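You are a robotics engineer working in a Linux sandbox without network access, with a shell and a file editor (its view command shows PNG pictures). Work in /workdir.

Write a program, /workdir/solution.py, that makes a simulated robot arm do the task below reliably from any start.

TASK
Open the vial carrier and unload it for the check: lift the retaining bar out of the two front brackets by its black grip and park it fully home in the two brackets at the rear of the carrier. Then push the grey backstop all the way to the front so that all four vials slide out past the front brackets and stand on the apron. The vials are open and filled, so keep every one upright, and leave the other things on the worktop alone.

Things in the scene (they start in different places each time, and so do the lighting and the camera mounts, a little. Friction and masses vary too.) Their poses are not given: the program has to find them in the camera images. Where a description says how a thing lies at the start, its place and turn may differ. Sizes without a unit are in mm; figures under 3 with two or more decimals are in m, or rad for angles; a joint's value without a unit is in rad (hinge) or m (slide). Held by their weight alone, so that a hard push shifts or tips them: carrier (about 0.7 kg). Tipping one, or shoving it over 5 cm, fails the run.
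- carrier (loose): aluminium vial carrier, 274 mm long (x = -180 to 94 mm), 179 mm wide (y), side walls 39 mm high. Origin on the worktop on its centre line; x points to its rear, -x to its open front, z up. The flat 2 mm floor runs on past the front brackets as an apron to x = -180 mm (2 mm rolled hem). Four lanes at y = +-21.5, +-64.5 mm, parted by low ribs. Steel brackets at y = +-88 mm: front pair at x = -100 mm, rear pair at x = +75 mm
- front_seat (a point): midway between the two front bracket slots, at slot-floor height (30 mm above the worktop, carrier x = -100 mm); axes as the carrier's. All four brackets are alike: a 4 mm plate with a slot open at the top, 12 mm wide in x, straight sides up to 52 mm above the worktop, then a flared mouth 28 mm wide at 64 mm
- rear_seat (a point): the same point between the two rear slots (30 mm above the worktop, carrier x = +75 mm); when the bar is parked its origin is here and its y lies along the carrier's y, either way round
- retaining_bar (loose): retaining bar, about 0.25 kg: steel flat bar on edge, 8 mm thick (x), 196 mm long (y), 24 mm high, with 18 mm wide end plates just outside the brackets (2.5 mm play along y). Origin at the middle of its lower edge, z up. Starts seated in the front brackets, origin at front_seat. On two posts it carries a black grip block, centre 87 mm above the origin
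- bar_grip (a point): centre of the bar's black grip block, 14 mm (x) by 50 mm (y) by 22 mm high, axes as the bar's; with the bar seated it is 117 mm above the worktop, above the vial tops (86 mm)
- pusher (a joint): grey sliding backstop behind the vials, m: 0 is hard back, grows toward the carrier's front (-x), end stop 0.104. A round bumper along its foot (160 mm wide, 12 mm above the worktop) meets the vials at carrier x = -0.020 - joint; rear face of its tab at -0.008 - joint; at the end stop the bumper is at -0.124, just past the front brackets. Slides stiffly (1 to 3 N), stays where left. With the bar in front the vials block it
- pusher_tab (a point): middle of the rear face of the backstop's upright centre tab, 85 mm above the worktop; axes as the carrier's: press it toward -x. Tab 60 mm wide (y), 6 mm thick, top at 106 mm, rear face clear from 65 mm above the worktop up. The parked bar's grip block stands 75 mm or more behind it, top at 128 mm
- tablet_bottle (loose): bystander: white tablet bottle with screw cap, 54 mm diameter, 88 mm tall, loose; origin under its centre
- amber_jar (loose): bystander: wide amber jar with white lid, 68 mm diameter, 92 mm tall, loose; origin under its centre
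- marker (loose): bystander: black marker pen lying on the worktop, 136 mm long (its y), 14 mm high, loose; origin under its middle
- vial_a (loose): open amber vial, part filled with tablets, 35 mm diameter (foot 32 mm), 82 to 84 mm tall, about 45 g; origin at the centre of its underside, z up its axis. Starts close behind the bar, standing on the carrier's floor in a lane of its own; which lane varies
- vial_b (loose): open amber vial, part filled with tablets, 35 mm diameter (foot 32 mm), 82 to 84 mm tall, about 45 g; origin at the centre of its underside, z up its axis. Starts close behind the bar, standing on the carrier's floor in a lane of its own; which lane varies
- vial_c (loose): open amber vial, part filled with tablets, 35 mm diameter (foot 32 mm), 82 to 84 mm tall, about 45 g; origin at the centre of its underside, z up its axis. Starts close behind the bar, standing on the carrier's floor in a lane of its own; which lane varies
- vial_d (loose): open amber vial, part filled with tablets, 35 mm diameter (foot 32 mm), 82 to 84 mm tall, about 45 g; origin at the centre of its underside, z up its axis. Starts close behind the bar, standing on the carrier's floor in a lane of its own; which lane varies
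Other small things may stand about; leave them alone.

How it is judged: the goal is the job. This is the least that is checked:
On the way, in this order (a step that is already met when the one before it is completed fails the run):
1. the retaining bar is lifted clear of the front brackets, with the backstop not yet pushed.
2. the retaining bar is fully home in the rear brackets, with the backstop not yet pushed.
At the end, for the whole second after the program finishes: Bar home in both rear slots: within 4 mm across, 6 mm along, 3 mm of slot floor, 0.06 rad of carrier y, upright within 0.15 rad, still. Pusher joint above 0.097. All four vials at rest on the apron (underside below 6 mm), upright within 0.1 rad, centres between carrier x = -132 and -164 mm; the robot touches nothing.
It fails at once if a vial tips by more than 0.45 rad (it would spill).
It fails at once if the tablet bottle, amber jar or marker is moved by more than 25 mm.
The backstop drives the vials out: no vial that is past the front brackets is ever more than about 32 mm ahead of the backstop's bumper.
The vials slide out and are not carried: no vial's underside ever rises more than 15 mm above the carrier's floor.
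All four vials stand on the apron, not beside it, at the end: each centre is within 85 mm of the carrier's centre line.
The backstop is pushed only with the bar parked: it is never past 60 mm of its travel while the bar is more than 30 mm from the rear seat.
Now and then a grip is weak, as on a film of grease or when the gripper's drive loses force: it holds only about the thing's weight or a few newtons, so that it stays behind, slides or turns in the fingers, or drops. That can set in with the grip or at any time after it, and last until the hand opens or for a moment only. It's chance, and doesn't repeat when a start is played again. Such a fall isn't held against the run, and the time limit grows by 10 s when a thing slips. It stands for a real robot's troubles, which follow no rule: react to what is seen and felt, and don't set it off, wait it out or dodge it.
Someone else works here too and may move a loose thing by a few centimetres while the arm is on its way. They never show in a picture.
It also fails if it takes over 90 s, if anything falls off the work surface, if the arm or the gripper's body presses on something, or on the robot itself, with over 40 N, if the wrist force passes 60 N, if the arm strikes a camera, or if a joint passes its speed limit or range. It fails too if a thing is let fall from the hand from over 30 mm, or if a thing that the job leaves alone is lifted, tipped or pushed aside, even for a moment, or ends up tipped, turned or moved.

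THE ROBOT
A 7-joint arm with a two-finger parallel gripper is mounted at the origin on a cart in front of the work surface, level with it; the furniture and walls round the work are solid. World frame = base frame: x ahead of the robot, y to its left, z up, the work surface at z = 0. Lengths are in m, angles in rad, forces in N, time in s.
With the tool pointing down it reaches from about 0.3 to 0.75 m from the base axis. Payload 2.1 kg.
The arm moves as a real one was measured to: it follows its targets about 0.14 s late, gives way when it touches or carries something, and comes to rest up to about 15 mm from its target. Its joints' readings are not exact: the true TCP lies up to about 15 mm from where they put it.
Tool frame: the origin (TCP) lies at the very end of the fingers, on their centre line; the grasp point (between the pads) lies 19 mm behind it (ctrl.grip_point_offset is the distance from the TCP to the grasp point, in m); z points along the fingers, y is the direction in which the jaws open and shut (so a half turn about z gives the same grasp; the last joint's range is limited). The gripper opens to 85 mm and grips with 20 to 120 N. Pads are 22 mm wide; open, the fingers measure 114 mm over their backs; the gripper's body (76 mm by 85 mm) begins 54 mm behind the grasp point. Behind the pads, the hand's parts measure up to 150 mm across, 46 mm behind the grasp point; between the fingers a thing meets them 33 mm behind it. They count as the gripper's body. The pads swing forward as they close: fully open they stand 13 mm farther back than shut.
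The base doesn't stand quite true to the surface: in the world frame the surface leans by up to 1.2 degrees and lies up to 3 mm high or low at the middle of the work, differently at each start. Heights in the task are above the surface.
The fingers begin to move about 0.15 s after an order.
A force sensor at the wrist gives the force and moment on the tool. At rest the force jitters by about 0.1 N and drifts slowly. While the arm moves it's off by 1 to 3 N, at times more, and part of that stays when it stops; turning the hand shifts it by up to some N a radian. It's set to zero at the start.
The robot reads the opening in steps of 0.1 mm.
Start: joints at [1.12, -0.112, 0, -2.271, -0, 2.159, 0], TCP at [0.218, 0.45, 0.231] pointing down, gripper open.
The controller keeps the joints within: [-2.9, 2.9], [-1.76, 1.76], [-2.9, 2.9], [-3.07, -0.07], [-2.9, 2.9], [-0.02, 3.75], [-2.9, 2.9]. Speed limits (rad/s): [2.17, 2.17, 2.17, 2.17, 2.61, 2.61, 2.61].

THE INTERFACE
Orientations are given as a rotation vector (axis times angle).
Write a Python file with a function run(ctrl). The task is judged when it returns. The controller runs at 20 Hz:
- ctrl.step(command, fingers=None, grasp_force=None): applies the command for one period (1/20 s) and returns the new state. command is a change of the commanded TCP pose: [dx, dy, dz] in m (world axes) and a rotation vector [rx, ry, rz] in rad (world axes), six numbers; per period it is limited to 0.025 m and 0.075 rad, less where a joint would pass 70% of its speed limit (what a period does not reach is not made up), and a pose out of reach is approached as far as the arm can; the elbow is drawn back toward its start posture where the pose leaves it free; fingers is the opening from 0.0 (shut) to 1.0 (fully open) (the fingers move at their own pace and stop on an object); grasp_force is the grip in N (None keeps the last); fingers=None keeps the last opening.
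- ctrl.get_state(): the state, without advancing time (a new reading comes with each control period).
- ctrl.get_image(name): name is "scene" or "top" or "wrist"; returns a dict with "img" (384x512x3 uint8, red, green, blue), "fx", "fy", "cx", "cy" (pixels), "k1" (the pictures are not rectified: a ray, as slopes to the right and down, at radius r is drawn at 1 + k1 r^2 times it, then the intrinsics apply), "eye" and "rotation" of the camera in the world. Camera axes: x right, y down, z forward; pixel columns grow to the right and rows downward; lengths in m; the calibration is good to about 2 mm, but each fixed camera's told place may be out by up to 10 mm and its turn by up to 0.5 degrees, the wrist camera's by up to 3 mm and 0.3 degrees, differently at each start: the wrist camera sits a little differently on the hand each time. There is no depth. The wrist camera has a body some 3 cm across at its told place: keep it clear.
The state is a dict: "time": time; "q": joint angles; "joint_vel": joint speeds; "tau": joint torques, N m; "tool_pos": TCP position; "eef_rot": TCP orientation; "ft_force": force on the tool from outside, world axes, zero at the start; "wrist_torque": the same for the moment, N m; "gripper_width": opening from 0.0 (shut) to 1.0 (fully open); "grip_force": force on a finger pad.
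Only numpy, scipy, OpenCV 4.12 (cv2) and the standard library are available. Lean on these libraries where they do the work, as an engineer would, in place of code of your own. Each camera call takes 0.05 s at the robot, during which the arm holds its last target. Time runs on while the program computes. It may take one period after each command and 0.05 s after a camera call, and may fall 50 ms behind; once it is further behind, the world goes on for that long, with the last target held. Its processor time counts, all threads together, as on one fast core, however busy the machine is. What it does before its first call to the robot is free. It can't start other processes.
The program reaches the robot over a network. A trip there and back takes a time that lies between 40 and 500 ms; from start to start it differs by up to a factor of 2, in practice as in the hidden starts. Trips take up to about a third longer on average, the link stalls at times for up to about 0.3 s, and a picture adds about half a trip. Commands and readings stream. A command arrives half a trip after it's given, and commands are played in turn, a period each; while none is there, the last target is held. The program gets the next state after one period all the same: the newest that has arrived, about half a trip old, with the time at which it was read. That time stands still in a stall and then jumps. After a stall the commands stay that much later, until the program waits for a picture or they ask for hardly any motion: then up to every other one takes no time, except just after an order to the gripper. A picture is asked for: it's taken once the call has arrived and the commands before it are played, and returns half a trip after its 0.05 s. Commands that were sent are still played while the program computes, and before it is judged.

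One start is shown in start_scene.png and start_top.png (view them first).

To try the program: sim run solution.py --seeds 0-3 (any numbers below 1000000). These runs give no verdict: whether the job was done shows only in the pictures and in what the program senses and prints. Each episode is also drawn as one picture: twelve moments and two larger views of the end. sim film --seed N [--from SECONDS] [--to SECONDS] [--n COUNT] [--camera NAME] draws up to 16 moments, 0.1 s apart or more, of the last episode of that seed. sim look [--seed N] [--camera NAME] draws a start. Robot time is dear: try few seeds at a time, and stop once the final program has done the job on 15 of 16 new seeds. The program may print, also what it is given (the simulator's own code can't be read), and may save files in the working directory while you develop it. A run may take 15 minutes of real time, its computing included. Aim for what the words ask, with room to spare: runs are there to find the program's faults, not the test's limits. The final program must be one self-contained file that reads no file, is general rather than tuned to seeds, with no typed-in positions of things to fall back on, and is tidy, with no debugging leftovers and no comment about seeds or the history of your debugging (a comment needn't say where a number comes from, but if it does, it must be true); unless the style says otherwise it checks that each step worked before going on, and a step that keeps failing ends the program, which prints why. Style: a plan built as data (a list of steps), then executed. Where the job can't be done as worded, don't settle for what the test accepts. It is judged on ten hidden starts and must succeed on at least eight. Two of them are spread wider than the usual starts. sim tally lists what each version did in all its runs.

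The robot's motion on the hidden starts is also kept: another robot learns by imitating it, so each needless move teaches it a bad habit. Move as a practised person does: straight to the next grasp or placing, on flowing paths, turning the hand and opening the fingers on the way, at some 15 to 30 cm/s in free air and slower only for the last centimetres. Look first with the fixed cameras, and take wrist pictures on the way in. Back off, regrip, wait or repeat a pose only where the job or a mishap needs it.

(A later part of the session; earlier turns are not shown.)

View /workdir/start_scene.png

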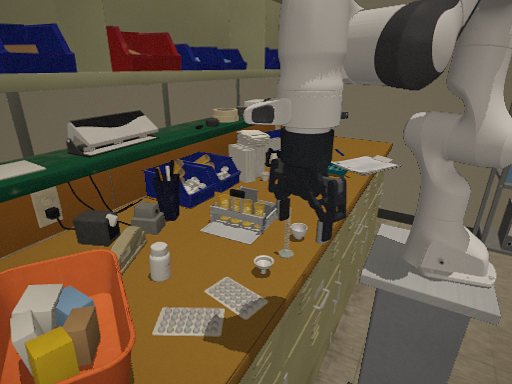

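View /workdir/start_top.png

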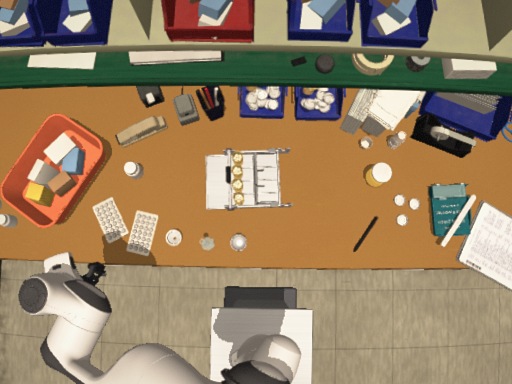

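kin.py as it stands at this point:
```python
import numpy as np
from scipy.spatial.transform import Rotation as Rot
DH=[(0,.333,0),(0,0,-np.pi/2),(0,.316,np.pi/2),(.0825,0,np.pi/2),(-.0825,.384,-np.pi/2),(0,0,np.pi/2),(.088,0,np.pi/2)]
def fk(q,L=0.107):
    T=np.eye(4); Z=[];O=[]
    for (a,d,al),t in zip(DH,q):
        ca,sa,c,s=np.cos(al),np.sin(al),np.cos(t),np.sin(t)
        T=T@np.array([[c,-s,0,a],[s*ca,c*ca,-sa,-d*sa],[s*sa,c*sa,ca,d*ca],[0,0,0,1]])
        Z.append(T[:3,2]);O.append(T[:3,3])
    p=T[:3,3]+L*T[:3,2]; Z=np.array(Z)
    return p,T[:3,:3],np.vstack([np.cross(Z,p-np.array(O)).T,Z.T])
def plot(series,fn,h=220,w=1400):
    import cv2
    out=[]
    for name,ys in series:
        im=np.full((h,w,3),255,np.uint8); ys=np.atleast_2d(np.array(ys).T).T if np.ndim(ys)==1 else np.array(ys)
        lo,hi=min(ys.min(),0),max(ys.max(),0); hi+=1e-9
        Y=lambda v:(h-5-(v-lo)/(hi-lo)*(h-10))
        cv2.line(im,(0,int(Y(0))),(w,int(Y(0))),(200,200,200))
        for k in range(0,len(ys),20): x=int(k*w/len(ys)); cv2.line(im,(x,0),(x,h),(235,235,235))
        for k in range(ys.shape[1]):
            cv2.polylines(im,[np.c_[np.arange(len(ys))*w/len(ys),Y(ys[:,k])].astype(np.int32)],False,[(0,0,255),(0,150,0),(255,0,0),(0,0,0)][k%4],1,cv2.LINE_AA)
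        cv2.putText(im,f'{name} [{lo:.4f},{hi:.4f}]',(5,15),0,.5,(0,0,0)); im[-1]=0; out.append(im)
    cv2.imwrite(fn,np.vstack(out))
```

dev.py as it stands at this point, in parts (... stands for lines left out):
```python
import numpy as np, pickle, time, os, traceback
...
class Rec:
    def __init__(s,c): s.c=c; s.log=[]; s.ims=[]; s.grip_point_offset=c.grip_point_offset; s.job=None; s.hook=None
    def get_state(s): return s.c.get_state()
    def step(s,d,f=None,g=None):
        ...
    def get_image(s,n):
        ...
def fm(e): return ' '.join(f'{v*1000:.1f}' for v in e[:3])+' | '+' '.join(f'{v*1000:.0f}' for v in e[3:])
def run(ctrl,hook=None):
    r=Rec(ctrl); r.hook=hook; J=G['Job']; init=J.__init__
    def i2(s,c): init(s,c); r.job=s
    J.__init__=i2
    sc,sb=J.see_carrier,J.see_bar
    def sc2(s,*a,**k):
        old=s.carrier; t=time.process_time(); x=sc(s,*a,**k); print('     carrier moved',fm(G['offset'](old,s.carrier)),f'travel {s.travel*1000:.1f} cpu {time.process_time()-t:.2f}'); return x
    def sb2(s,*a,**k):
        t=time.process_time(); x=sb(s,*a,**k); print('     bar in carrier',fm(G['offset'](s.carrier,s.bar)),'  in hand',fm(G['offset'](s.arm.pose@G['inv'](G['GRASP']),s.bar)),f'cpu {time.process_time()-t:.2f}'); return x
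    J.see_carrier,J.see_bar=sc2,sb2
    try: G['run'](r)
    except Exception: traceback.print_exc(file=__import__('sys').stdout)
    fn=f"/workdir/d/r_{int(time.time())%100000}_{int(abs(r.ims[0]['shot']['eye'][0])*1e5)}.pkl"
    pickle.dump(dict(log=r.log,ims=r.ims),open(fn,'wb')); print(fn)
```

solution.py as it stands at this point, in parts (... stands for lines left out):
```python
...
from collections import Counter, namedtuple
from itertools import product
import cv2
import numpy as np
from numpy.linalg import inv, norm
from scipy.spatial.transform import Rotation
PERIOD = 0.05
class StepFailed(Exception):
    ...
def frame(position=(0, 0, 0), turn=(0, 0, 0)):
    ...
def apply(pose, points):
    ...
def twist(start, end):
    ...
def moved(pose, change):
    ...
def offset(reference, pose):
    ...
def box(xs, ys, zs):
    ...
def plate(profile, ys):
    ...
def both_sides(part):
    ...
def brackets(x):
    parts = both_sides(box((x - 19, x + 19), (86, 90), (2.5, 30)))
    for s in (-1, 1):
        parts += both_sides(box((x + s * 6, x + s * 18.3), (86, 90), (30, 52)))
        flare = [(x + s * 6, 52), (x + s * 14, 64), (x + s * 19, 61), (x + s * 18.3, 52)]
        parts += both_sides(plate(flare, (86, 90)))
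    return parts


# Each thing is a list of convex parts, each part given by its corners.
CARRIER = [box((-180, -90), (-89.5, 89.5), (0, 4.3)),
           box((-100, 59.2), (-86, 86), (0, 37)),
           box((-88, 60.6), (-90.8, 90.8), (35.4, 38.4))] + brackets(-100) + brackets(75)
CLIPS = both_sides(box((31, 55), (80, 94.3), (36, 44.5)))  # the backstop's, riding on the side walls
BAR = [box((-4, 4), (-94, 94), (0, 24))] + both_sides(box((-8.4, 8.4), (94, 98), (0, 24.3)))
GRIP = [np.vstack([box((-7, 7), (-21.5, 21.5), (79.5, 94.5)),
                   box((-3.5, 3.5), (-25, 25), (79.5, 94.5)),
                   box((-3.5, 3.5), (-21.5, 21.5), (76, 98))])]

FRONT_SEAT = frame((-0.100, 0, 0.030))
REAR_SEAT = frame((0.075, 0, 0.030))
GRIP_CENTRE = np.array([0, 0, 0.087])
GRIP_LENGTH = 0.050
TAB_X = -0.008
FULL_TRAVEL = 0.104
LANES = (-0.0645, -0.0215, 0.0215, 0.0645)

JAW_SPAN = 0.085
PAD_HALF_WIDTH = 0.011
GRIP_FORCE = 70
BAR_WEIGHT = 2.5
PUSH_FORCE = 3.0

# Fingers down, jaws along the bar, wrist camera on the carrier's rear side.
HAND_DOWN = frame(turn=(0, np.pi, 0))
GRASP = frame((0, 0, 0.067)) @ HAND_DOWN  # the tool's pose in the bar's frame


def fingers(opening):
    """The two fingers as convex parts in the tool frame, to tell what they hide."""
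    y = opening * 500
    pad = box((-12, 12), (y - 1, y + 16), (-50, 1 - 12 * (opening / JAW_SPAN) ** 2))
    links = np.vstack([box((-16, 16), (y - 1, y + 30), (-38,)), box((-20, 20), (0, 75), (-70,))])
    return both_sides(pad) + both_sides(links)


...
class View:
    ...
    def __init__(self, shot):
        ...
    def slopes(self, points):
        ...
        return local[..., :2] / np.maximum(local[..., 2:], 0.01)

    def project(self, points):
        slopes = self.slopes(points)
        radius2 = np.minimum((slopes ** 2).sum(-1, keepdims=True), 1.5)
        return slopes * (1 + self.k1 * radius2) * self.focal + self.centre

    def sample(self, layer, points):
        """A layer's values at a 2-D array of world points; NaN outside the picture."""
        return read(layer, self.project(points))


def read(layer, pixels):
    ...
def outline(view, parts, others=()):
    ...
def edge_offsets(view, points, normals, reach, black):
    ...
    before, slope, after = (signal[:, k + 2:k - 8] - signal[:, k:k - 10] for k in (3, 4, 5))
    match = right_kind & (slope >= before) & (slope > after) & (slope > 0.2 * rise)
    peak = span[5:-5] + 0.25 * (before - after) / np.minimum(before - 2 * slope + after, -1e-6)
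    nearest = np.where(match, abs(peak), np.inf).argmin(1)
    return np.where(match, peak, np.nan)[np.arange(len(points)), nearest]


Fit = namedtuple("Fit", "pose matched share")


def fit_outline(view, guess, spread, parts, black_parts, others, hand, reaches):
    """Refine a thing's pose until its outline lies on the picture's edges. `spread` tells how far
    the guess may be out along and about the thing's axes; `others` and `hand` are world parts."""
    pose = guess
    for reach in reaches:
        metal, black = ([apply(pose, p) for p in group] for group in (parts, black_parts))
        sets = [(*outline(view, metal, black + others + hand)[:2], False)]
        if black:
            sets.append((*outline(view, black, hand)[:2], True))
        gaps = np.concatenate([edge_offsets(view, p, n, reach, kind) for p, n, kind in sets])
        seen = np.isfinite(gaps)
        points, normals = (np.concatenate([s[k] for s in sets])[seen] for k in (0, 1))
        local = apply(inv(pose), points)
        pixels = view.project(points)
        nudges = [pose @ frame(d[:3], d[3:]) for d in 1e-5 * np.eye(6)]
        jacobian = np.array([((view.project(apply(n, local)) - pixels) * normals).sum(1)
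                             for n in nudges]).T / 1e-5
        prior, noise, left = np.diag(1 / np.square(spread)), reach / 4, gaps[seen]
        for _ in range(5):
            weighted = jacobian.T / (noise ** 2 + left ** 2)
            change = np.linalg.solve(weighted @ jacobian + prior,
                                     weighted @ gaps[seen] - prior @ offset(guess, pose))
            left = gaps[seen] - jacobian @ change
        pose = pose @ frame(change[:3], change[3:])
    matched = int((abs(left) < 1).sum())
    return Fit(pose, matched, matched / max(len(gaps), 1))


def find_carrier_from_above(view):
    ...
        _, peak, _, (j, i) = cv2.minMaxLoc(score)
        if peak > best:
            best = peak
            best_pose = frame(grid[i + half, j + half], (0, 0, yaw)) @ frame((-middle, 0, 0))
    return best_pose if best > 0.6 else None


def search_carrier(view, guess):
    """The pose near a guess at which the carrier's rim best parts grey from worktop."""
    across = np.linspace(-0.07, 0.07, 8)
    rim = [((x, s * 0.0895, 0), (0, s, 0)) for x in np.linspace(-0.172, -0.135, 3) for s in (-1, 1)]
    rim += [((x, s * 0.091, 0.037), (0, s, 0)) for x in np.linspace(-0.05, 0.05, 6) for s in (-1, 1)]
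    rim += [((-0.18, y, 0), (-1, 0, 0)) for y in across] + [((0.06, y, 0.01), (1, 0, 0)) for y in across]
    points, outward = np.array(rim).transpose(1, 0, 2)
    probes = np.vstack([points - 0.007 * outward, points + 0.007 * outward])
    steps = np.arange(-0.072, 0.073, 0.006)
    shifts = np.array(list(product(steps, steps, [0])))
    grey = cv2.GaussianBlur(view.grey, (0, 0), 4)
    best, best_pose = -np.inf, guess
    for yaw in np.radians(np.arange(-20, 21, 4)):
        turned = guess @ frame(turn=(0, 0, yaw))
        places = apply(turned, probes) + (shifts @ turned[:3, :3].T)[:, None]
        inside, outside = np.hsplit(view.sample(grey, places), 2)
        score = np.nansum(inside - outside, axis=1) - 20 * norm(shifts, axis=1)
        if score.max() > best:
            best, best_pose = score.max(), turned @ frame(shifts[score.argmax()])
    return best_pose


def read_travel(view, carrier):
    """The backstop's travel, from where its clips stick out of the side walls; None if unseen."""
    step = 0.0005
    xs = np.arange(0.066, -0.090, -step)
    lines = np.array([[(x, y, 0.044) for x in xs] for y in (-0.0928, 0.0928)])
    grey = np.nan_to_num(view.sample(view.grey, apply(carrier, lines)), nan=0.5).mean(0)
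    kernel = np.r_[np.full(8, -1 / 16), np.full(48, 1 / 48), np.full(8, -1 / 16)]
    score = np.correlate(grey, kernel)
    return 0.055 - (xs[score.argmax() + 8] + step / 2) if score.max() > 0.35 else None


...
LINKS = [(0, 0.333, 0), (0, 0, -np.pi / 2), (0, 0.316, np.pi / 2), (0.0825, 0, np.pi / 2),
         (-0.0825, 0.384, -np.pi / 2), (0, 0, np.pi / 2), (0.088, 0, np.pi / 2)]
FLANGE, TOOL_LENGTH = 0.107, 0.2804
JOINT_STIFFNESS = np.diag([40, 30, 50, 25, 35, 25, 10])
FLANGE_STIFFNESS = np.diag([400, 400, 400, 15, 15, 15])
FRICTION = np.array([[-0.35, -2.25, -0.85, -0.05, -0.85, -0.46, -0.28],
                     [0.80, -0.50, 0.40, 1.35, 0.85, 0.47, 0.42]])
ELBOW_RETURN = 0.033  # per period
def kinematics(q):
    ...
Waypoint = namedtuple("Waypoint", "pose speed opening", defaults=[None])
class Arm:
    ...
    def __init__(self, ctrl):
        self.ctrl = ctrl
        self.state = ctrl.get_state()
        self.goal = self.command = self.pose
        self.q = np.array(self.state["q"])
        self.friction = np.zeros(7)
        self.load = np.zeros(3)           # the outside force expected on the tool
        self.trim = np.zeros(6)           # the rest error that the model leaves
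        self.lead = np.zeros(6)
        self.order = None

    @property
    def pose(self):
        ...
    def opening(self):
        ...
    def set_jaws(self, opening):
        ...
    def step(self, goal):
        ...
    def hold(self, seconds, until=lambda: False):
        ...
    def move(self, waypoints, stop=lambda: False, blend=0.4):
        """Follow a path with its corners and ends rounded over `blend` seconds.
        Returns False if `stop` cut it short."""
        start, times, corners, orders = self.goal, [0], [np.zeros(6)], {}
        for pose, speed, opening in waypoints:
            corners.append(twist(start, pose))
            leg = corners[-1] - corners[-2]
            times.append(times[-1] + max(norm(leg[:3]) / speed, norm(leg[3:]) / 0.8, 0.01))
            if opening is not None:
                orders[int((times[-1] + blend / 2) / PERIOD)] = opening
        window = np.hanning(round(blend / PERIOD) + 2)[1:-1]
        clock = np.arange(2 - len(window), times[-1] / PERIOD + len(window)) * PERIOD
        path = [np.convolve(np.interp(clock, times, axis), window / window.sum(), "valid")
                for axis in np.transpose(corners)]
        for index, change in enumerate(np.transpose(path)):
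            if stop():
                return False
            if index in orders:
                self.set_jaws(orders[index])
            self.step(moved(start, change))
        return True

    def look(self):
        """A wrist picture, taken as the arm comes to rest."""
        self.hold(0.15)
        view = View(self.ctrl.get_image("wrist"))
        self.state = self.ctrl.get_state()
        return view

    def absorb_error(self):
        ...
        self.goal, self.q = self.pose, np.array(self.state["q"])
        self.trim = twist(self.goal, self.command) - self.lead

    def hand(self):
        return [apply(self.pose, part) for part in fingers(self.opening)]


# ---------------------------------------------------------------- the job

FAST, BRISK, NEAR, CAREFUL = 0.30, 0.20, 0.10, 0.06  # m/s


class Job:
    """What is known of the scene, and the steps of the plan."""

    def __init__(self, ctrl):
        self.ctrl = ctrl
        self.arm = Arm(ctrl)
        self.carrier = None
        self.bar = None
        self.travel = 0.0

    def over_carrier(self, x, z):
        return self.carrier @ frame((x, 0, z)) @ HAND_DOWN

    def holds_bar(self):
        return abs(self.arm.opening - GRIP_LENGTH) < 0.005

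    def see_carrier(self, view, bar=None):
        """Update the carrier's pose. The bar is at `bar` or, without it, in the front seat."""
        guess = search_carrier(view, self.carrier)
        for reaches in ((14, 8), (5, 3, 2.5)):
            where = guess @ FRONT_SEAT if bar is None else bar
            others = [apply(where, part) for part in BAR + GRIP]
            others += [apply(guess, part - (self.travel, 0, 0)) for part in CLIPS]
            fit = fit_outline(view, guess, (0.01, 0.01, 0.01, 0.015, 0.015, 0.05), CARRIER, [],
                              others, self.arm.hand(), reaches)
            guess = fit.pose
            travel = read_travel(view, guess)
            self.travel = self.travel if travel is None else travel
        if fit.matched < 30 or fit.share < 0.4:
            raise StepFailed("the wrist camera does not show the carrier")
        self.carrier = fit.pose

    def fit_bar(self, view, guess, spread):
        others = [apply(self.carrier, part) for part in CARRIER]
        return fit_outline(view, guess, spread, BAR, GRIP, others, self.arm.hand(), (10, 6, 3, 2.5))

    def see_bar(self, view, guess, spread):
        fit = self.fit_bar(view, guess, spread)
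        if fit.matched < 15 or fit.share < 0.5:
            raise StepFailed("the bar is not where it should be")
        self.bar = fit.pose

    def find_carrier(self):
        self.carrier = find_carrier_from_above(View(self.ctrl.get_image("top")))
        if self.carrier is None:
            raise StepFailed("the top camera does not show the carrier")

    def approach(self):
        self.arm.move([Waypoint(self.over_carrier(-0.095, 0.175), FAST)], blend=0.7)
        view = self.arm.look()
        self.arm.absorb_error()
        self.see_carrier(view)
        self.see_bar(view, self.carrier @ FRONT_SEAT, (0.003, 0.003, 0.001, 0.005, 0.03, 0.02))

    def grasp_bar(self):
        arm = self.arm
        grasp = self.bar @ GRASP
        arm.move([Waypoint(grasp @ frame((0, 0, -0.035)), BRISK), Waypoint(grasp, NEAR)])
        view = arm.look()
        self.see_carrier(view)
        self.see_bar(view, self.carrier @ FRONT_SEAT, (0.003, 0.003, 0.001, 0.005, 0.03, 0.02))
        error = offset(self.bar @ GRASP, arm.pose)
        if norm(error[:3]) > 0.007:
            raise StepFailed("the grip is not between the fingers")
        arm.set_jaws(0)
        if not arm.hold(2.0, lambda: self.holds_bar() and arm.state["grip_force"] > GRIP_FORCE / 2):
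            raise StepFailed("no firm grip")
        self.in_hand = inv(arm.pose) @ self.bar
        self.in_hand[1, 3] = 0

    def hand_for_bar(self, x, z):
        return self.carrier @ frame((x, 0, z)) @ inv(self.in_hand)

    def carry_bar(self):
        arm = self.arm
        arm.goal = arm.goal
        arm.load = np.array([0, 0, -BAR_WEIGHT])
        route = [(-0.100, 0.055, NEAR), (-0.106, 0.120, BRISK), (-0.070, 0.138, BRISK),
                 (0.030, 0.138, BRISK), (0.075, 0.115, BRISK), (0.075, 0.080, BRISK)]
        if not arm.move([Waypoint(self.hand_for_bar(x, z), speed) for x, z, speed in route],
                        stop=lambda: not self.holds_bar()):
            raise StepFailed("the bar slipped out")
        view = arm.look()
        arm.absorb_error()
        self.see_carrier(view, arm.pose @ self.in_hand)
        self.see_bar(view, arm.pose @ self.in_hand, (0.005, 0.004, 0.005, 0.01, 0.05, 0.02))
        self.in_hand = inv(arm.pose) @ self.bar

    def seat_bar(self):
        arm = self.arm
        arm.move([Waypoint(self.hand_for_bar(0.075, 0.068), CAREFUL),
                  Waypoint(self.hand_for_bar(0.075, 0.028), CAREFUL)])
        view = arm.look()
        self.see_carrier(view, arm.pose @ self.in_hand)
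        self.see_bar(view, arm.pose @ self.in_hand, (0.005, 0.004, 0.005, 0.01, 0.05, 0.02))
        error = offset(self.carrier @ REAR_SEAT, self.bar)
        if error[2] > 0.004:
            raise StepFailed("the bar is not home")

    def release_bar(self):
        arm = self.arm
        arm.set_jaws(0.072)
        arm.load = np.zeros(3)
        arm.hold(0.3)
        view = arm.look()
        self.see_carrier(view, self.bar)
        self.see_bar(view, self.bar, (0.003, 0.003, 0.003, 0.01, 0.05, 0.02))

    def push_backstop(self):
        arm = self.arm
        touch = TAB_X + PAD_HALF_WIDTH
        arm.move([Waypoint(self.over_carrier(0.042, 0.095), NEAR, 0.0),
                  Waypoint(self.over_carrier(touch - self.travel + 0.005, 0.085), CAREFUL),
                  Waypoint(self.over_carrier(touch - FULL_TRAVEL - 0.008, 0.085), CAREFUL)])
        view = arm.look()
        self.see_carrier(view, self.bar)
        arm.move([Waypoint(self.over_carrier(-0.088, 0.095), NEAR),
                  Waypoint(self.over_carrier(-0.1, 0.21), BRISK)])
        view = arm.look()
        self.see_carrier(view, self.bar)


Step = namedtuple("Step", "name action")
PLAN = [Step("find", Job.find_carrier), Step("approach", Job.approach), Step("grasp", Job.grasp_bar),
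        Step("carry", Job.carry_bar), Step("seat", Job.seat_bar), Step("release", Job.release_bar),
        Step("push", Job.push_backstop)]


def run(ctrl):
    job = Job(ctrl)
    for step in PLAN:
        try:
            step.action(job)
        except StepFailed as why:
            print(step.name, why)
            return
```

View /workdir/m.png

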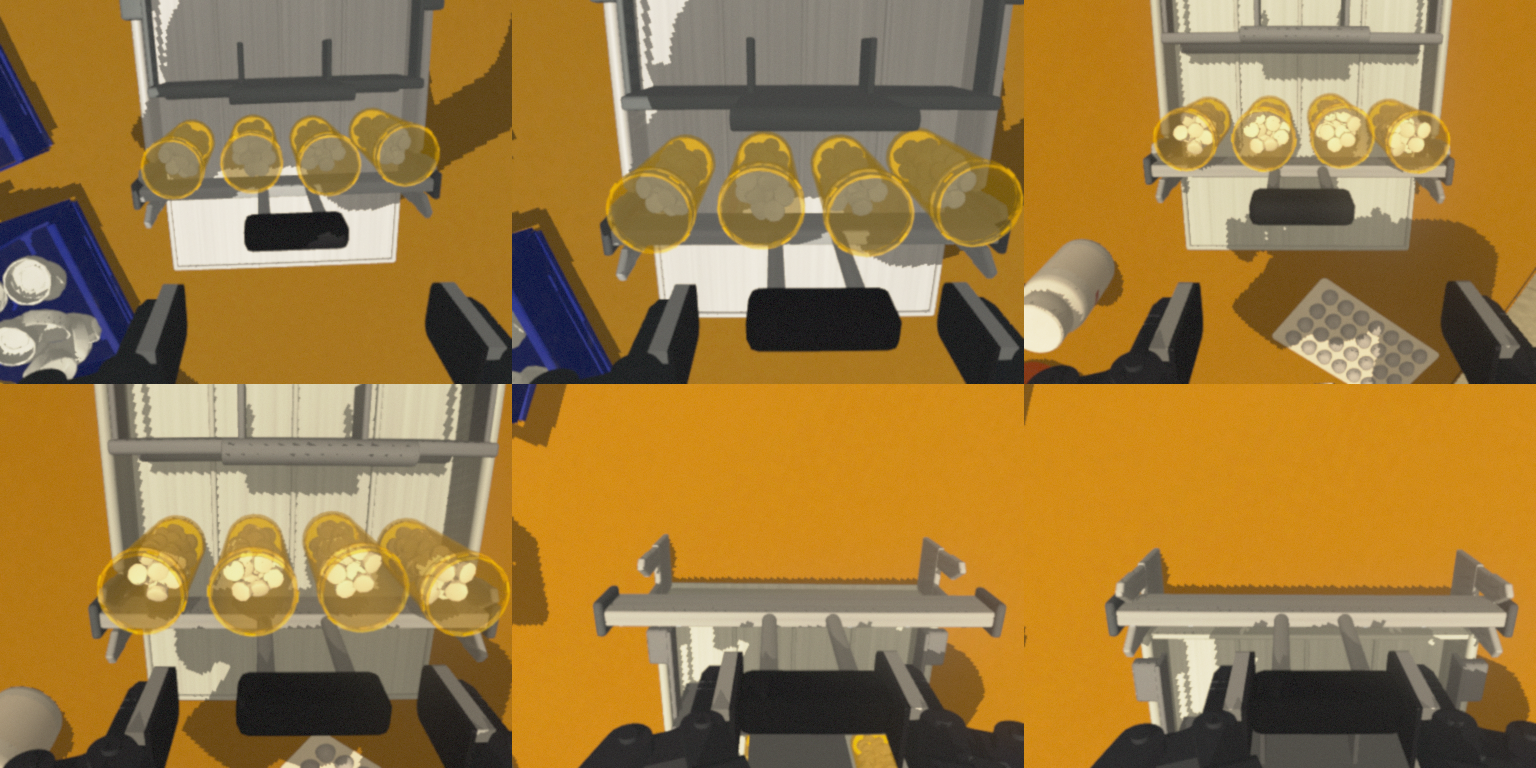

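```bash
cd /workdir; cat > pl.py <<'E'
import sys,pickle
from kin import plot
from solution import *
d=pickle.load(open(sys.argv[1],'rb')); L=d['log']; C=d['ims'][min(2,len(d['ims'])-1)]['carrier']; Ci=inv(C)
a=int(sys.argv[2]) if len(sys.argv)>2 else 60
L=L[a:]
P=np.array([apply(Ci,l['tool_pos']) for l in L]); Gl=np.array([apply(Ci,l['goal'][:3,3]) for l in L]); F=np.array([l['ft_force'] for l in L])@C[:3,:3]
R=np.array([offset(C@HAND_DOWN,frame(l['tool_pos'],l['eef_rot']))[3:] for l in L])
plot([(n,np.c_[P[:,k],Gl[:,k]]) for k,n in enumerate('xyz')]+[('rot',R),('F',F-F[0]),('w,grip',np.array([[l['gripper_width']*85,l['grip_force']] for l in L])),('v',np.r_[0,norm(np.diff(P,axis=0),axis=1)/.05].clip(0,.4))],'m2.png',h=170)
E
python3 pl.py d/r_15279_32044.pkl 50; python3 -c "
import pickle
from solution import *
np.set_printoptions(precision=4,suppress=True,linewidth=160)
for f,k in (('d/r_15272_30318.pkl',2),('d/r_15279_32044.pkl',4)):
    i=pickle.load(open(f,'rb'))['ims'][k]; print(offset(i['carrier'],search_carrier(View(i['shot']),i['carrier'])))
"
```

View /workdir/m2.png

```text
[-0.03  0.   -0.    0.   -0.    0.  ]
[ 0.012  0.     0.    -0.    -0.    -0.   ]
```

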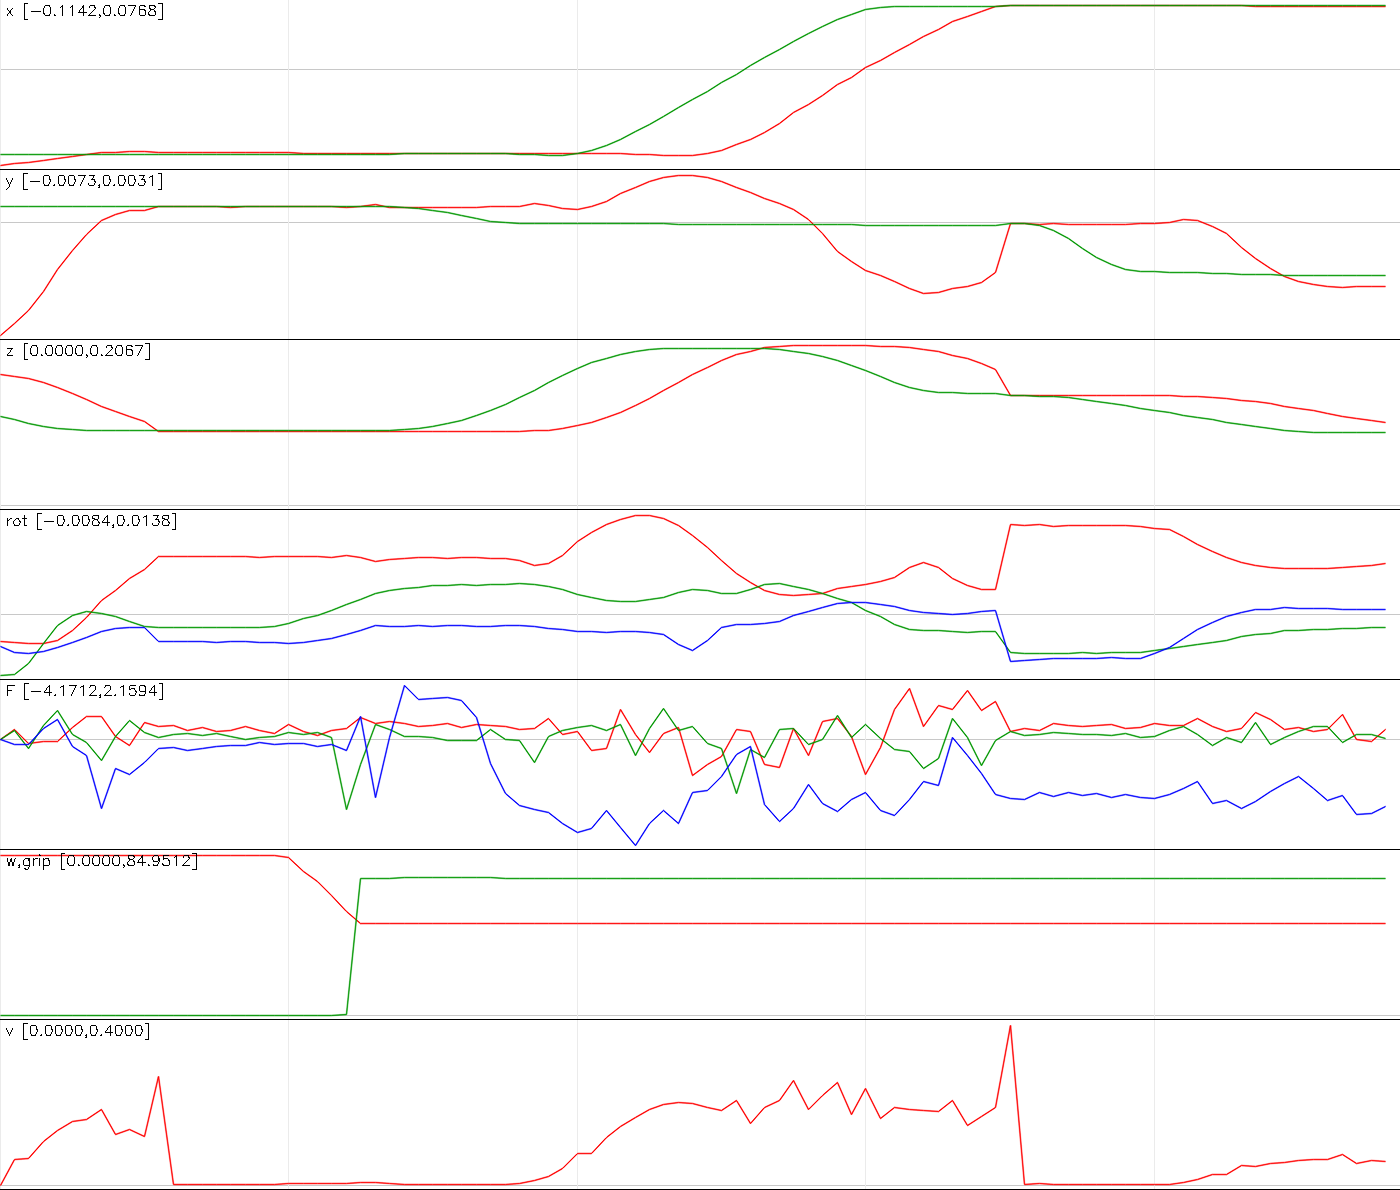

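```bash
cd /workdir; python3 - <<'E'
s=open('solution.py').read()
head=s[:s.index('# ---------------------------------------------------------------- the job')]
def rep(a,b):
    global head
    assert head.count(a)==1,a
    head=head.replace(a,b)
rep('''CLIPS = both_sides(box((31, 55), (80, 94.3), (36, 44.5)))  # the backstop's, riding on the side walls
''','')
rep('''TAB_X = -0.008
''','''TAB_X = -0.008    # the tab's rear face, with the backstop hard back
CLIP_X = 0.055    # likewise the rear end of the backstop's clips, which ride on the side walls
''')
rep('''LANES = (-0.0645, -0.0215, 0.0215, 0.0645)
''','''LANES = (-0.0645, -0.0215, 0.0215, 0.0645)
VIAL_RADIUS, VIAL_TOP = 0.0175, 0.085
''')
rep('''def fingers(opening):''','''def circle(radius, count):
    angles = np.linspace(0, 2 * np.pi, count, endpoint=False)
    return radius * np.c_[np.cos(angles), np.sin(angles), np.zeros(count)]


def vials(travel):
    """The vials as convex parts in the carrier's frame, about where the backstop leaves them."""
    x = min(-0.077, -0.037 - travel)
    ring = circle(VIAL_RADIUS + 0.002, 10)
    return [np.vstack([ring + (x, y, 0), ring + (x, y, VIAL_TOP)]) for y in LANES]


def fingers(opening):''')
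rep('''    def sample(self''','''    def ray(self, pixel):
        """The world direction through a pixel, scaled to unit depth."""
        drawn = slopes = (pixel - self.centre) / self.focal
        for _ in range(4):
            slopes = drawn / (1 + self.k1 * slopes @ slopes)
        return self.pose[:3, :3] @ np.r_[slopes, 1]

    def sample(self''')
rep('''Fit = namedtuple("Fit", "pose matched share")
''','''class Fit(namedtuple("Fit", "pose matched missed")):
    """A fitted pose, with the numbers of outline points that do and do not lie on an edge."""

    @property
    def merit(self):
        return self.matched - 0.5 * self.missed

    def beats(self, share, least=20):
        return self.matched >= max(least, share * (self.matched + self.missed))


def best_fit(fit_from, guess, more_guesses):
    """The fit from a guess if it is convincing, else the best from further guesses; None if poor."""
    fit = fit_from(guess)
    if not fit.beats(0.7):
        fit = max([fit, *map(fit_from, more_guesses())], key=lambda f: f.merit)
        fit = fit_from(fit.pose)
    return fit if fit.beats(0.5) else None
''')
rep("return Fit(pose, matched, matched / max(len(gaps), 1))","return Fit(pose, matched, len(gaps) - matched)")
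rep('''def search_carrier(view, guess):
    """The pose near a guess at which the carrier's rim best parts grey from worktop."""''','''def carrier_guesses(view, guess, count=5):
    """Distinct poses round a guess at which the carrier's rim best parts grey from worktop."""''')
a=head.index("    best, best_pose = -np.inf, guess"); b=head.index("def read_travel")
head=head[:a]+'''    turns = [frame(turn=(0, 0, yaw)) for yaw in np.radians(np.arange(-20, 21, 4))]
    scores = []
    for turn in turns:
        places = apply(guess, apply(turn, probes) + shifts[:, None])
        inside, outside = np.hsplit(view.sample(grey, places), 2)
        scores.append(np.nansum(inside - outside, axis=1))
    best_turn, score = np.argmax(scores, axis=0), np.max(scores, axis=0)
    for _ in range(count):
        k = score.argmax()
        yield guess @ frame(shifts[k]) @ turns[best_turn[k]]
        score[norm(shifts - shifts[k], axis=1) < 0.013] = -np.inf


def bar_guesses(view, carrier):
    """Poses for a bar that may lie anyhow: each black blob shaped like the grip, at every tilt."""
    blobs = []
    for level in (60, 50, 40, 30):
        black = np.uint8((cv2.blur(view.value, (3, 3)) < level) & (abs(view.amber) < 20))
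        black = cv2.morphologyEx(black, cv2.MORPH_OPEN, np.ones((7, 7), np.uint8))
        for contour in cv2.findContours(black, cv2.RETR_EXTERNAL, cv2.CHAIN_APPROX_SIMPLE)[0]:
            centre, (length, width), angle = cv2.minAreaRect(contour)
            if width > length:
                length, width, angle = width, length, angle + 90
            if not 1.6 * width < length < 4.5 * width or cv2.contourArea(contour) < 0.75 * length * width:
                continue
            half = 0.5 * length * np.array([np.cos(np.radians(angle)), np.sin(np.radians(angle))])
            a, b = view.ray(centre - half), view.ray(centre + half)
            depth = GRIP_LENGTH / norm(b - a) + 0.008
            place = apply(inv(carrier), view.pose[:3, 3] + depth * (a + b) / 2)
            along = (b - a) @ carrier[:3, :3]
            plausible = -0.03 < place[2] < 0.18 and abs(place[1]) < 0.12
            if plausible and all(norm(place - other) > 0.012 for other, _ in blobs):
                blobs.append((place, np.arctan(-along[0] / along[1])))
    for (place, yaw), tilt in product(blobs, np.radians(np.arange(-132, 133, 12))):
        yield carrier @ frame(place, (0, 0, yaw)) @ frame(turn=(0, tilt, 0)) @ frame(-GRIP_CENTRE)


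'''+head[b:]
rep("return 0.055 - (xs","return CLIP_X - (xs")
rep('''        self.order = None

    @property''','''        self.order = None
        self.lead_placeholder = None

    @property''')
rep("        self.lead_placeholder = None\n","")
rep('''        """Follow a path with its corners and ends rounded over `blend` seconds.
        Returns False if `stop` cut it short."""
''','''        """Follow a path with its corners and ends rounded over `blend` seconds.
        Returns False if `stop` cut it short; eases off and fails if the hand meets something."""
        force = np.array(self.state["ft_force"])
''')
rep('''            if index in orders:''','''            if norm(self.state["ft_force"]) > norm(force) + FORCE_LIMIT:
                self.ease_off()
                raise StepFailed("the hand ran into something")
            if index in orders:''')
rep('''    def look(self):''','''    def ease_off(self):
        """Take the target back to where the tool is held up."""
        start, back = self.goal, twist(self.goal, self.pose)
        count = int(norm(back[:3]) / 0.012) + 2
        for k in range(count):
            self.step(moved(start, back * (k + 1) / count))
        self.hold(0.5)

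    def look(self):''')
rep("PUSH_FORCE = 3.0\n","PUSH_FORCE = 3.0\nFORCE_LIMIT = 15\n")
rep('''GRASP = frame((0, 0, 0.067)) @ HAND_DOWN  # the tool's pose in the bar's frame
''','')
rep('''        self.hold(0.15)
        view = View(self.ctrl.get_image("wrist"))
        self.state = self.ctrl.get_state()
        return view''','''        self.hold(0.15)
        view = View(self.ctrl.get_image("wrist"))
        self.state = self.ctrl.get_state()
        return view''')
job='''# ---------------------------------------------------------------- the job

FAST, BRISK, NEAR, CAREFUL, CREEP = 0.30, 0.22, 0.10, 0.07, 0.04  # m/s
RELEASE_OPENING = 0.072
CLEAR_HEIGHT = 0.175   # of the fingertips, to pass over the carrier and all on it
CARRY_HEIGHT = 0.138   # of the bar's lower edge, over the vials and the tab
HOVER_HEIGHT = 0.082   # of the bar's lower edge, over the rear brackets


class Job:
    """What is known of the scene, and the steps of the plan."""

    def __init__(self, ctrl):
        self.ctrl = ctrl
        self.arm = Arm(ctrl)
        self.carrier = None
        self.bar = None
        self.in_hand = None   # the bar's pose in the tool frame while it is held
        self.travel = 0.0
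        self.sightings = 0

    # -- what is known

    def on_carrier(self, pose):
        return (inv(self.carrier) @ pose)[:3, 3]

    def hand_at(self, x, z, y=0):
        return self.carrier @ frame((x, y, z)) @ HAND_DOWN

    def hand_for_bar(self, x, z):
        return self.carrier @ frame((x, 0, z)) @ inv(self.in_hand)

    def jaws_on_grip(self):
        return abs(self.arm.opening - GRIP_LENGTH) < 0.005

    def holding(self):
        return self.in_hand is not None and self.jaws_on_grip()

    def bar_home(self, height=0.0025):
        error = offset(self.carrier @ REAR_SEAT, self.bar)
        return bool((abs(error) < (0.0035, 0.005, height, 0.03, 0.08, 0.04)).all())

    def parked(self):
        return self.in_hand is None and self.bar_home()

    def holding_or_parked(self):
        return self.holding() or self.parked()

    # -- looking

    def see_carrier(self, view):
        hand = self.arm.hand()

        def fit_from(guess):
            bar = guess @ FRONT_SEAT if self.bar is None else self.bar
            others = [apply(bar, part) for part in BAR + GRIP]
            others += [apply(guess, part) for part in vials(self.travel)]
            return fit_outline(view, guess, (0.01, 0.01, 0.01, 0.012, 0.012, 0.05),
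                               CARRIER, [], others, hand, (14, 8, 5, 3, 2.5))

        fit = best_fit(fit_from, self.carrier, lambda: carrier_guesses(view, self.carrier))
        if fit is None:
            raise StepFailed("the wrist camera does not show the carrier")
        self.carrier = fit.pose

    def see_bar(self, view, guess, more_guesses):
        hand = self.arm.hand()
        others = [apply(self.carrier, part) for part in CARRIER + vials(self.travel)]
        fit = best_fit(lambda pose: fit_outline(view, pose, (0.008, 0.008, 0.008, 0.03, 0.1, 0.05),
                                                BAR, GRIP, others, hand, (14, 7, 4, 2.5)),
                       guess, more_guesses)
        if fit is None:
            raise StepFailed("the wrist camera does not show the bar")
        self.bar = fit.pose

    def see_bar_between_fingers(self, view, guess):
        """Find the carrier and the bar, which may have slid or turned in the fingers."""
        def slipped():
            for slide, turn in product((-0.01, 0, 0.01, 0.02, 0.03), np.arange(-0.6, 0.61, 0.15)):
                yield guess @ frame(GRIP_CENTRE - (0, 0, slide), (0, turn, 0)) @ frame(-GRIP_CENTRE)

        self.bar = guess
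        self.see_carrier(view)
        self.see_bar(view, guess, slipped)

    def see_held_bar(self):
        view = self.arm.look()
        if not self.jaws_on_grip():
            raise StepFailed("the bar slipped out of the fingers")
        self.see_bar_between_fingers(view, self.arm.pose @ self.in_hand)
        self.in_hand = inv(self.arm.pose) @ self.bar

    def see_travel(self, view):
        travel = read_travel(view, self.carrier)
        if travel is None:
            raise StepFailed("the wrist camera does not show the backstop")
        self.travel = travel

    def way_out(self):
        """The start of a path that leaves from low down: back along the fingers, then up."""
        if self.on_carrier(self.arm.goal)[2] > CLEAR_HEIGHT - 0.02:
            return []
        back = self.arm.goal @ frame((0, 0, -0.03))
        rise = max(CLEAR_HEIGHT - self.on_carrier(back)[2], 0)
        return [Waypoint(back, NEAR), Waypoint(frame((0, 0, rise)) @ back, BRISK)]

    # -- the steps

    def find_carrier(self):
        self.carrier = find_carrier_from_above(View(self.ctrl.get_image("top")))
        if self.carrier is None:
            raise StepFailed("the top camera does not show the carrier")

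    def sight_bar(self):
        """Go over the bar and look; after a mishap from higher up, as it may lie elsewhere."""
        arm = self.arm
        x, y, _ = FRONT_SEAT[:3, 3] if self.bar is None else self.on_carrier(self.bar)
        height = CLEAR_HEIGHT + min(0.03 * self.sightings, 0.09)
        self.sightings += 1
        self.in_hand = None
        arm.load = np.zeros(3)
        if arm.opening < RELEASE_OPENING:
            arm.set_jaws(JAW_SPAN)
            arm.hold(0.4)
        arm.move(self.way_out() + [Waypoint(self.hand_at(x + 0.005, height, y), FAST)], blend=0.6)
        view = arm.look()
        arm.absorb_error()
        self.see_carrier(view)
        seat = FRONT_SEAT if x < 0 else REAR_SEAT
        self.see_bar(view, self.carrier @ seat, lambda: bar_guesses(view, self.carrier))

    def grasp_bar(self):
        """Take the grip by its ends. If the bar has toppled, the hand leans half as far as the
        bar does, and later as far the other way to stand it up."""
        arm = self.arm
        up = self.carrier[:3, 2] @ self.bar[:3, :3]
        tilt = np.arctan2(-up[0], up[2])
        lean, depth = (0, 0.020) if abs(tilt) < 0.25 else (-tilt / 2, 0.012)
        grasp = self.bar @ frame(GRIP_CENTRE, (0, lean, 0)) @ frame((0, 0, -depth)) @ HAND_DOWN
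        grasp[2, 3] += max(0.005 + PAD_HALF_WIDTH * abs(np.sin(lean)) - self.on_carrier(grasp)[2], 0)
        arm.move([Waypoint(grasp @ frame((0, 0, -0.04)), BRISK), Waypoint(grasp, NEAR)])
        arm.set_jaws(0)
        arm.hold(0.35)
        self.see_bar_between_fingers(arm.look(), self.bar)
        if not arm.hold(1.0, lambda: self.jaws_on_grip() and arm.state["grip_force"] > GRIP_FORCE / 2):
            raise StepFailed("the fingers have no firm hold of the grip")
        in_hand = inv(arm.pose) @ self.bar
        if abs(apply(in_hand, GRIP_CENTRE)[0]) > 0.009:
            raise StepFailed("the grip sits at the edge of the pads")
        self.in_hand = in_hand

    def carry_bar(self):
        """Straight up, over the vials and the tab, and down to just above the rear brackets."""
        arm = self.arm
        x, _, z = self.on_carrier(self.bar)
        rear = REAR_SEAT[0, 3]
        grip_height = self.on_carrier(self.bar @ frame(GRIP_CENTRE))[2]

        def raised(rise, forward=0):
            return frame(self.carrier[:3, :3] @ (-forward, 0, rise)) @ arm.goal

        if x > rear - 0.02 and grip_height - z > 0.08:  # upright, and at the rear already
            path = [Waypoint(raised(max(HOVER_HEIGHT + 0.01 - z, 0)), NEAR)]
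        else:
            rise = CARRY_HEIGHT - 0.018 + GRIP_CENTRE[2] - grip_height
            path = [Waypoint(raised(0.025), NEAR),
                    Waypoint(raised(rise, 0.006), BRISK),  # a little away from the vials
                    Waypoint(self.hand_for_bar(min(x + 0.03, 0.03), CARRY_HEIGHT), BRISK),
                    Waypoint(self.hand_for_bar(0.03, CARRY_HEIGHT), BRISK),
                    Waypoint(self.hand_for_bar(rear, HOVER_HEIGHT + 0.035), BRISK)]
        path.append(Waypoint(self.hand_for_bar(rear, HOVER_HEIGHT), 0.15))
        arm.load = np.array([0, 0, -BAR_WEIGHT])

        def lost():
            self.bar = arm.pose @ self.in_hand
            return not self.jaws_on_grip()

        if not arm.move(path, stop=lost):
            raise StepFailed("the bar slipped out of the fingers")
        self.see_held_bar()
        arm.absorb_error()

    def seat_bar(self):
        """Line up over the slots, then lower until the bar presses lightly on their floors."""
        x, _, z = REAR_SEAT[:3, 3]
        line_up = max(self.on_carrier(self.bar)[2] - 0.012, 0.068)
        self.arm.move([Waypoint(self.hand_for_bar(x, line_up), CAREFUL),
                       Waypoint(self.hand_for_bar(x, z - 0.007), CAREFUL)])
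        self.see_held_bar()
        if not self.bar_home(height=0.004):
            raise StepFailed("the bar did not go home in the rear slots")

    def release_bar(self):
        arm = self.arm
        self.in_hand = None
        arm.load = np.zeros(3)
        arm.set_jaws(RELEASE_OPENING)
        arm.move([Waypoint(frame((0, 0, 0.003)) @ arm.goal, CREEP)], blend=0.3)
        view = arm.look()
        self.see_bar_between_fingers(view, self.bar)
        if not self.bar_home():
            raise StepFailed("the bar does not stand home in the rear slots")
        self.see_travel(view)

    def push_backstop(self):
        """Shut the fingers on the way to the tab, and push it with their sides to the end stop."""
        arm = self.arm
        touch = TAB_X + PAD_HALF_WIDTH - self.travel
        end = TAB_X + PAD_HALF_WIDTH - FULL_TRAVEL - 0.008  # past the stop by the arm's give
        from_grip = offset(self.hand_at(REAR_SEAT[0, 3], 0.097), arm.goal)
        if norm(from_grip[:3]) < 0.03 and norm(from_grip[3:]) < 0.2:
            path = [Waypoint(self.hand_at(0.048, 0.095), NEAR, 0)]
        else:
            path = self.way_out() + [Waypoint(self.hand_at(touch + 0.02, CLEAR_HEIGHT), BRISK, 0),
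                                     Waypoint(self.hand_at(touch + 0.02, 0.09), NEAR)]
        arm.move(path + [Waypoint(self.hand_at(touch + 0.005, 0.085), NEAR),
                         Waypoint(self.hand_at(end + 0.015, 0.085), CAREFUL),
                         Waypoint(self.hand_at(end, 0.085), CREEP)])

    def inspect(self):
        """Draw back from the tab, rise, and check the backstop and the vials."""
        arm = self.arm
        arm.move([Waypoint(self.hand_at(-0.090, 0.095), NEAR), Waypoint(self.hand_at(-0.090, 0.125), BRISK),
                  Waypoint(self.hand_at(-0.105, 0.21), BRISK)])
        view = arm.look()
        self.travel = FULL_TRAVEL
        self.see_carrier(view)
        self.see_travel(view)
        if self.travel < FULL_TRAVEL - 0.003:
            raise StepFailed("the backstop is short of its end stop")


Step = namedtuple("Step", "name action resume_at skip_if", defaults=[None])
PLAN = [
    Step("find the carrier", Job.find_carrier, resume_at="find the carrier"),
    Step("sight the bar", Job.sight_bar, resume_at="sight the bar", skip_if=Job.holding),
    Step("grasp the bar", Job.grasp_bar, resume_at="sight the bar", skip_if=Job.holding_or_parked),
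    Step("carry the bar", Job.carry_bar, resume_at="sight the bar", skip_if=Job.parked),
    Step("seat the bar", Job.seat_bar, resume_at="sight the bar", skip_if=Job.parked),
    Step("release the bar", Job.release_bar, resume_at="sight the bar", skip_if=Job.parked),
    Step("push the backstop", Job.push_backstop, resume_at="inspect"),
    Step("inspect", Job.inspect, resume_at="push the backstop"),
]
MAX_FAILURES = 4  # of any one step


def run(ctrl):
    job, failures, index = Job(ctrl), Counter(), 0
    while index < len(PLAN):
        step = PLAN[index]
        index += 1
        if step.skip_if and step.skip_if(job):
            continue
        try:
            step.action(job)
        except StepFailed as why:
            failures[step.name] += 1
            if failures[step.name] >= MAX_FAILURES:
                print(f"Giving up: '{step.name}' keeps failing: {why}.")
                return
            print(f"'{step.name}' failed: {why}. Resuming at '{step.resume_at}'.")
            index = [other.name for other in PLAN].index(step.resume_at)
    print("Done: the bar is parked and the vials stand on the apron.")
'''
open('solution.py','w').write(head+job)
d=open('dev.py').read()
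d=d.replace("s.arm.pose@G['inv'](G['GRASP'])","s.arm.pose@G['inv'](G['frame']((0,0,.067))@G['HAND_DOWN'])")
d=d.replace("    try: G['run'](r)","""    bf=G['best_fit']
    def bf2(*a):
        f=bf(*a); print('     fit',f and f[1:],end=''); return f
    G['best_fit']=bf2
    st=J.see_travel
    def st2(s,v): st(s,v); print(f'     TRAVEL {s.travel*1000:.1f}')
    J.see_travel=st2
    try: G['run'](r)""").replace("f'travel {s.travel*1000:.1f} cpu","f'cpu")
open('dev.py','w').write(d)
E
sim run dev.py --seeds 0-2
```

```text
seed 0: ran (17.52 s, 0.1 s of it while the program computed)
  peaks (forces smoothed over 0.04 s; joint_speed as a share of its limit): {'wrist_N': 7.04, 'joint_speed': 0.29}
  printed:
      t=3.88 pic1 track 0.9 0.3 0.6 | -3 0 -2 F [-0.8  0.1  0. ] w 85.0 0
         fit (54, 12)     carrier moved 4.9 4.5 7.2 | 11 15 34 cpu 0.01
         fit (51, 1)     bar in carrier -100.8 0.2 28.8 | 2 -1 1   in hand 0.5 0.2 -69.9 | 9 13 32 cpu 0.01
      t=5.83 pic2 track -0.5 -0.7 1.0 | 4 2 2 F [-1.3  0.3  0.7] w 48.7 73
         fit (38, 5)     carrier moved 0.1 -0.4 -0.4 | 1 -2 0 cpu 0.03
         fit (23, 2)     bar in carrier -100.9 0.3 30.4 | -4 3 3   in hand -0.3 0.6 1.9 | 0 0 4 cpu 0.01
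      t=8.55 pic3 track -0.4 -0.8 2.3 | 5 -4 -5 F [-1.1  0.1 -2.4] w 48.7 72
         fit (72, 5)     carrier moved 1.2 -1.2 0.5 | 3 -2 -1 cpu 0.01
         fit (45, 5)     bar in carrier 74.6 -0.3 78.8 | -11 -1 6   in hand -0.3 -0.1 1.6 | -3 2 4 cpu 0.01
      t=10.43 pic4 track 0.2 0.6 -7.5 | -3 4 4 F [-1.   0.5  3.6] w 48.7 73
         fit (56, 10)     carrier moved 0.1 -0.5 -0.6 | -3 1 2 cpu 0.01
         fit (42, 3)     bar in carrier 74.4 1.5 31.3 | 1 3 -3   in hand -0.3 0.4 1.7 | -8 2 6 cpu 0.01
      t=11.48 pic5 track 1.2 0.3 -4.0 | -3 8 6 F [-1.2  0.2 -0.1] w 72.0 0
         fit (56, 9)     carrier moved -0.2 -0.1 0.1 | -2 2 1 cpu 0.01
         fit (54, 10)     bar in carrier 74.6 1.3 30.5 | -1 -4 -9   in hand 1.0 0.5 1.3 | -11 -7 4 cpu 0.01
         TRAVEL 26.3
      t=16.06 pic6 track 0.1 0.2 -8.0 | -5 4 4 F [-0.9  0.3 -0. ] w 0.0 0
         fit (69, 16)     carrier moved -3.9 2.8 0.9 | 4 -1 -3 cpu 0.01
         TRAVEL 105.8
    Done: the bar is parked and the vials stand on the apron.
    /workdir/d/r_15526_30318.pkl
seed 1: ran (16.88 s, 0.32 s of it while the program computed)
  peaks (forces smoothed over 0.04 s; joint_speed as a share of its limit): {'wrist_N': 7.62, 'joint_speed': 0.53}
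  printed:
      t=2.98 pic1 track 0.0 0.3 -0.2 | -4 -1 1 F [ 1.8  4.  -0. ] w 85.0 0
         fit (57, 6)     carrier moved 19.2 6.4 4.8 | -2 9 -7 cpu 0.16
         fit (54, 0)     bar in carrier -101.2 0.9 29.6 | -1 1 1   in hand 13.1 7.2 -73.0 | -8 10 -6 cpu 0.01
      t=5.14 pic2 track -1.0 -0.2 1.2 | 5 2 -0 F [2.1 3.4 2.7] w 48.7 73
         fit (37, 3)     carrier moved 0.1 0.8 -0.7 | -3 1 -7 cpu 0.02
         fit (25, 4)     bar in carrier -101.6 2.2 30.5 | 0 4 2   in hand -1.0 3.5 1.6 | 4 3 -6 cpu 0.02
      t=7.84 pic3 track -0.8 0.1 2.7 | 7 -3 -6 F [ 2.1  4.1 -2.1] w 48.7 72
         fit (70, 8)     carrier moved 1.2 -2.0 1.0 | -3 -4 1 cpu 0.01
         fit (41, 10)     bar in carrier 75.0 1.0 77.7 | -7 1 6   in hand -1.0 3.1 1.2 | 1 3 -5 cpu 0.01
      t=9.71 pic4 track 0.4 -0.4 -7.0 | -4 4 4 F [1.7 3.8 3.6] w 48.7 73
         fit (54, 13)     carrier moved -0.2 -0.2 -0.2 | 2 6 0 cpu 0.01
         fit (41, 3)     bar in carrier 74.4 0.2 30.8 | 9 -3 -8   in hand -0.9 3.1 1.4 | 8 3 -8 cpu 0.01
      t=10.76 pic5 track 1.3 -0.3 -3.6 | -5 7 6 F [ 2.1  3.9 -0.2] w 72.0 0
         fit (54, 11)     carrier moved -0.0 0.0 0.1 | 0 2 -0 cpu 0.01
         fit (56, 7)     bar in carrier 74.5 0.6 30.6 | -1 -6 -6   in hand 0.3 3.4 1.6 | -2 -3 -5 cpu 0.01
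         TRAVEL 11.3
      t=15.43 pic6 track -0.4 -0.6 -8.0 | -7 0 3 F [ 2.4  3.6 -0.2] w 0.0 0
         fit (67, 16)     carrier moved -3.7 2.3 -0.2 | 4 1 1 cpu 0.02
         TRAVEL 105.3
    Done: the bar is parked and the vials stand on the apron.
    /workdir/d/r_15526_32044.pkl
seed 2: ran (16.97 s, 0.11 s of it while the program computed)
  peaks (forces smoothed over 0.04 s; joint_speed as a share of its limit): {'wrist_N': 8.85, 'joint_speed': 0.31}
  printed:
      t=3.58 pic1 track 0.5 -0.1 -0.2 | -2 -1 -3 F [0.2 0.1 0.2] w 85.0 0
         fit (51, 14)     carrier moved 5.8 -0.5 2.4 | 7 17 3 cpu 0.02
         fit (53, 1)     bar in carrier -100.9 -1.2 29.2 | 0 4 0   in hand 0.6 -2.4 -74.9 | 5 22 0 cpu 0.01
      t=5.53 pic2 track -0.0 -0.4 1.1 | 2 3 3 F [-1.1  0.3  1.5] w 48.7 73
         fit (36, 6)     carrier moved 0.1 0.0 -0.7 | -0 2 1 cpu 0.02
         fit (22, 3)     bar in carrier -101.2 -1.1 30.4 | 3 4 -1   in hand 0.1 0.7 1.8 | 5 -2 2 cpu 0.01
      t=8.17 pic3 track 0.4 -1.1 3.9 | 6 -2 -3 F [ 0.2 -0.  -2.8] w 48.7 73
         fit (71, 6)     carrier moved 1.3 -0.9 0.4 | 1 -4 -0 cpu 0.01
         fit (44, 7)     bar in carrier 73.7 -0.9 77.4 | -11 2 5   in hand 0.1 0.3 1.8 | 1 -1 3 cpu 0.01
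      t=9.96 pic4 track -0.2 1.0 -7.3 | -3 2 6 F [-0.5  0.4  4.8] w 48.7 73
         fit (53, 13)     carrier moved 0.2 -0.1 -0.3 | -1 1 0 cpu 0.01
         fit (41, 2)     bar in carrier 74.9 1.5 30.6 | -0 -1 -5   in hand 0.1 0.6 1.7 | -3 -3 5 cpu 0.01
      t=10.97 pic5 track 0.6 0.8 -3.9 | -3 6 6 F [0.3 0.1 0.2] w 72.0 0
         fit (53, 12)     carrier moved -0.1 0.0 0.2 | 1 4 -1 cpu 0.02
         fit (57, 6)     bar in carrier 74.9 1.7 30.6 | -3 -3 -6   in hand 1.3 0.9 2.0 | -4 -6 3 cpu 0.01
         TRAVEL 19.8
      t=15.51 pic6 track -0.8 1.4 -9.0 | -8 2 3 F [0.1 0.5 0.3] w 0.0 0
         fit (69, 13)     carrier moved -3.1 1.0 1.2 | -1 -4 -1 cpu 0.02
         TRAVEL 105.8
    Done: the bar is parked and the vials stand on the apron.
    /workdir/d/r_15528_28233.pkl
seed 0 drawn, picture: /workdir/pics/film_10_0.png
seed 1 drawn, picture: /workdir/pics/film_10_1.png
seed 2 drawn, picture: /workdir/pics/film_10_2.png
3 run
```

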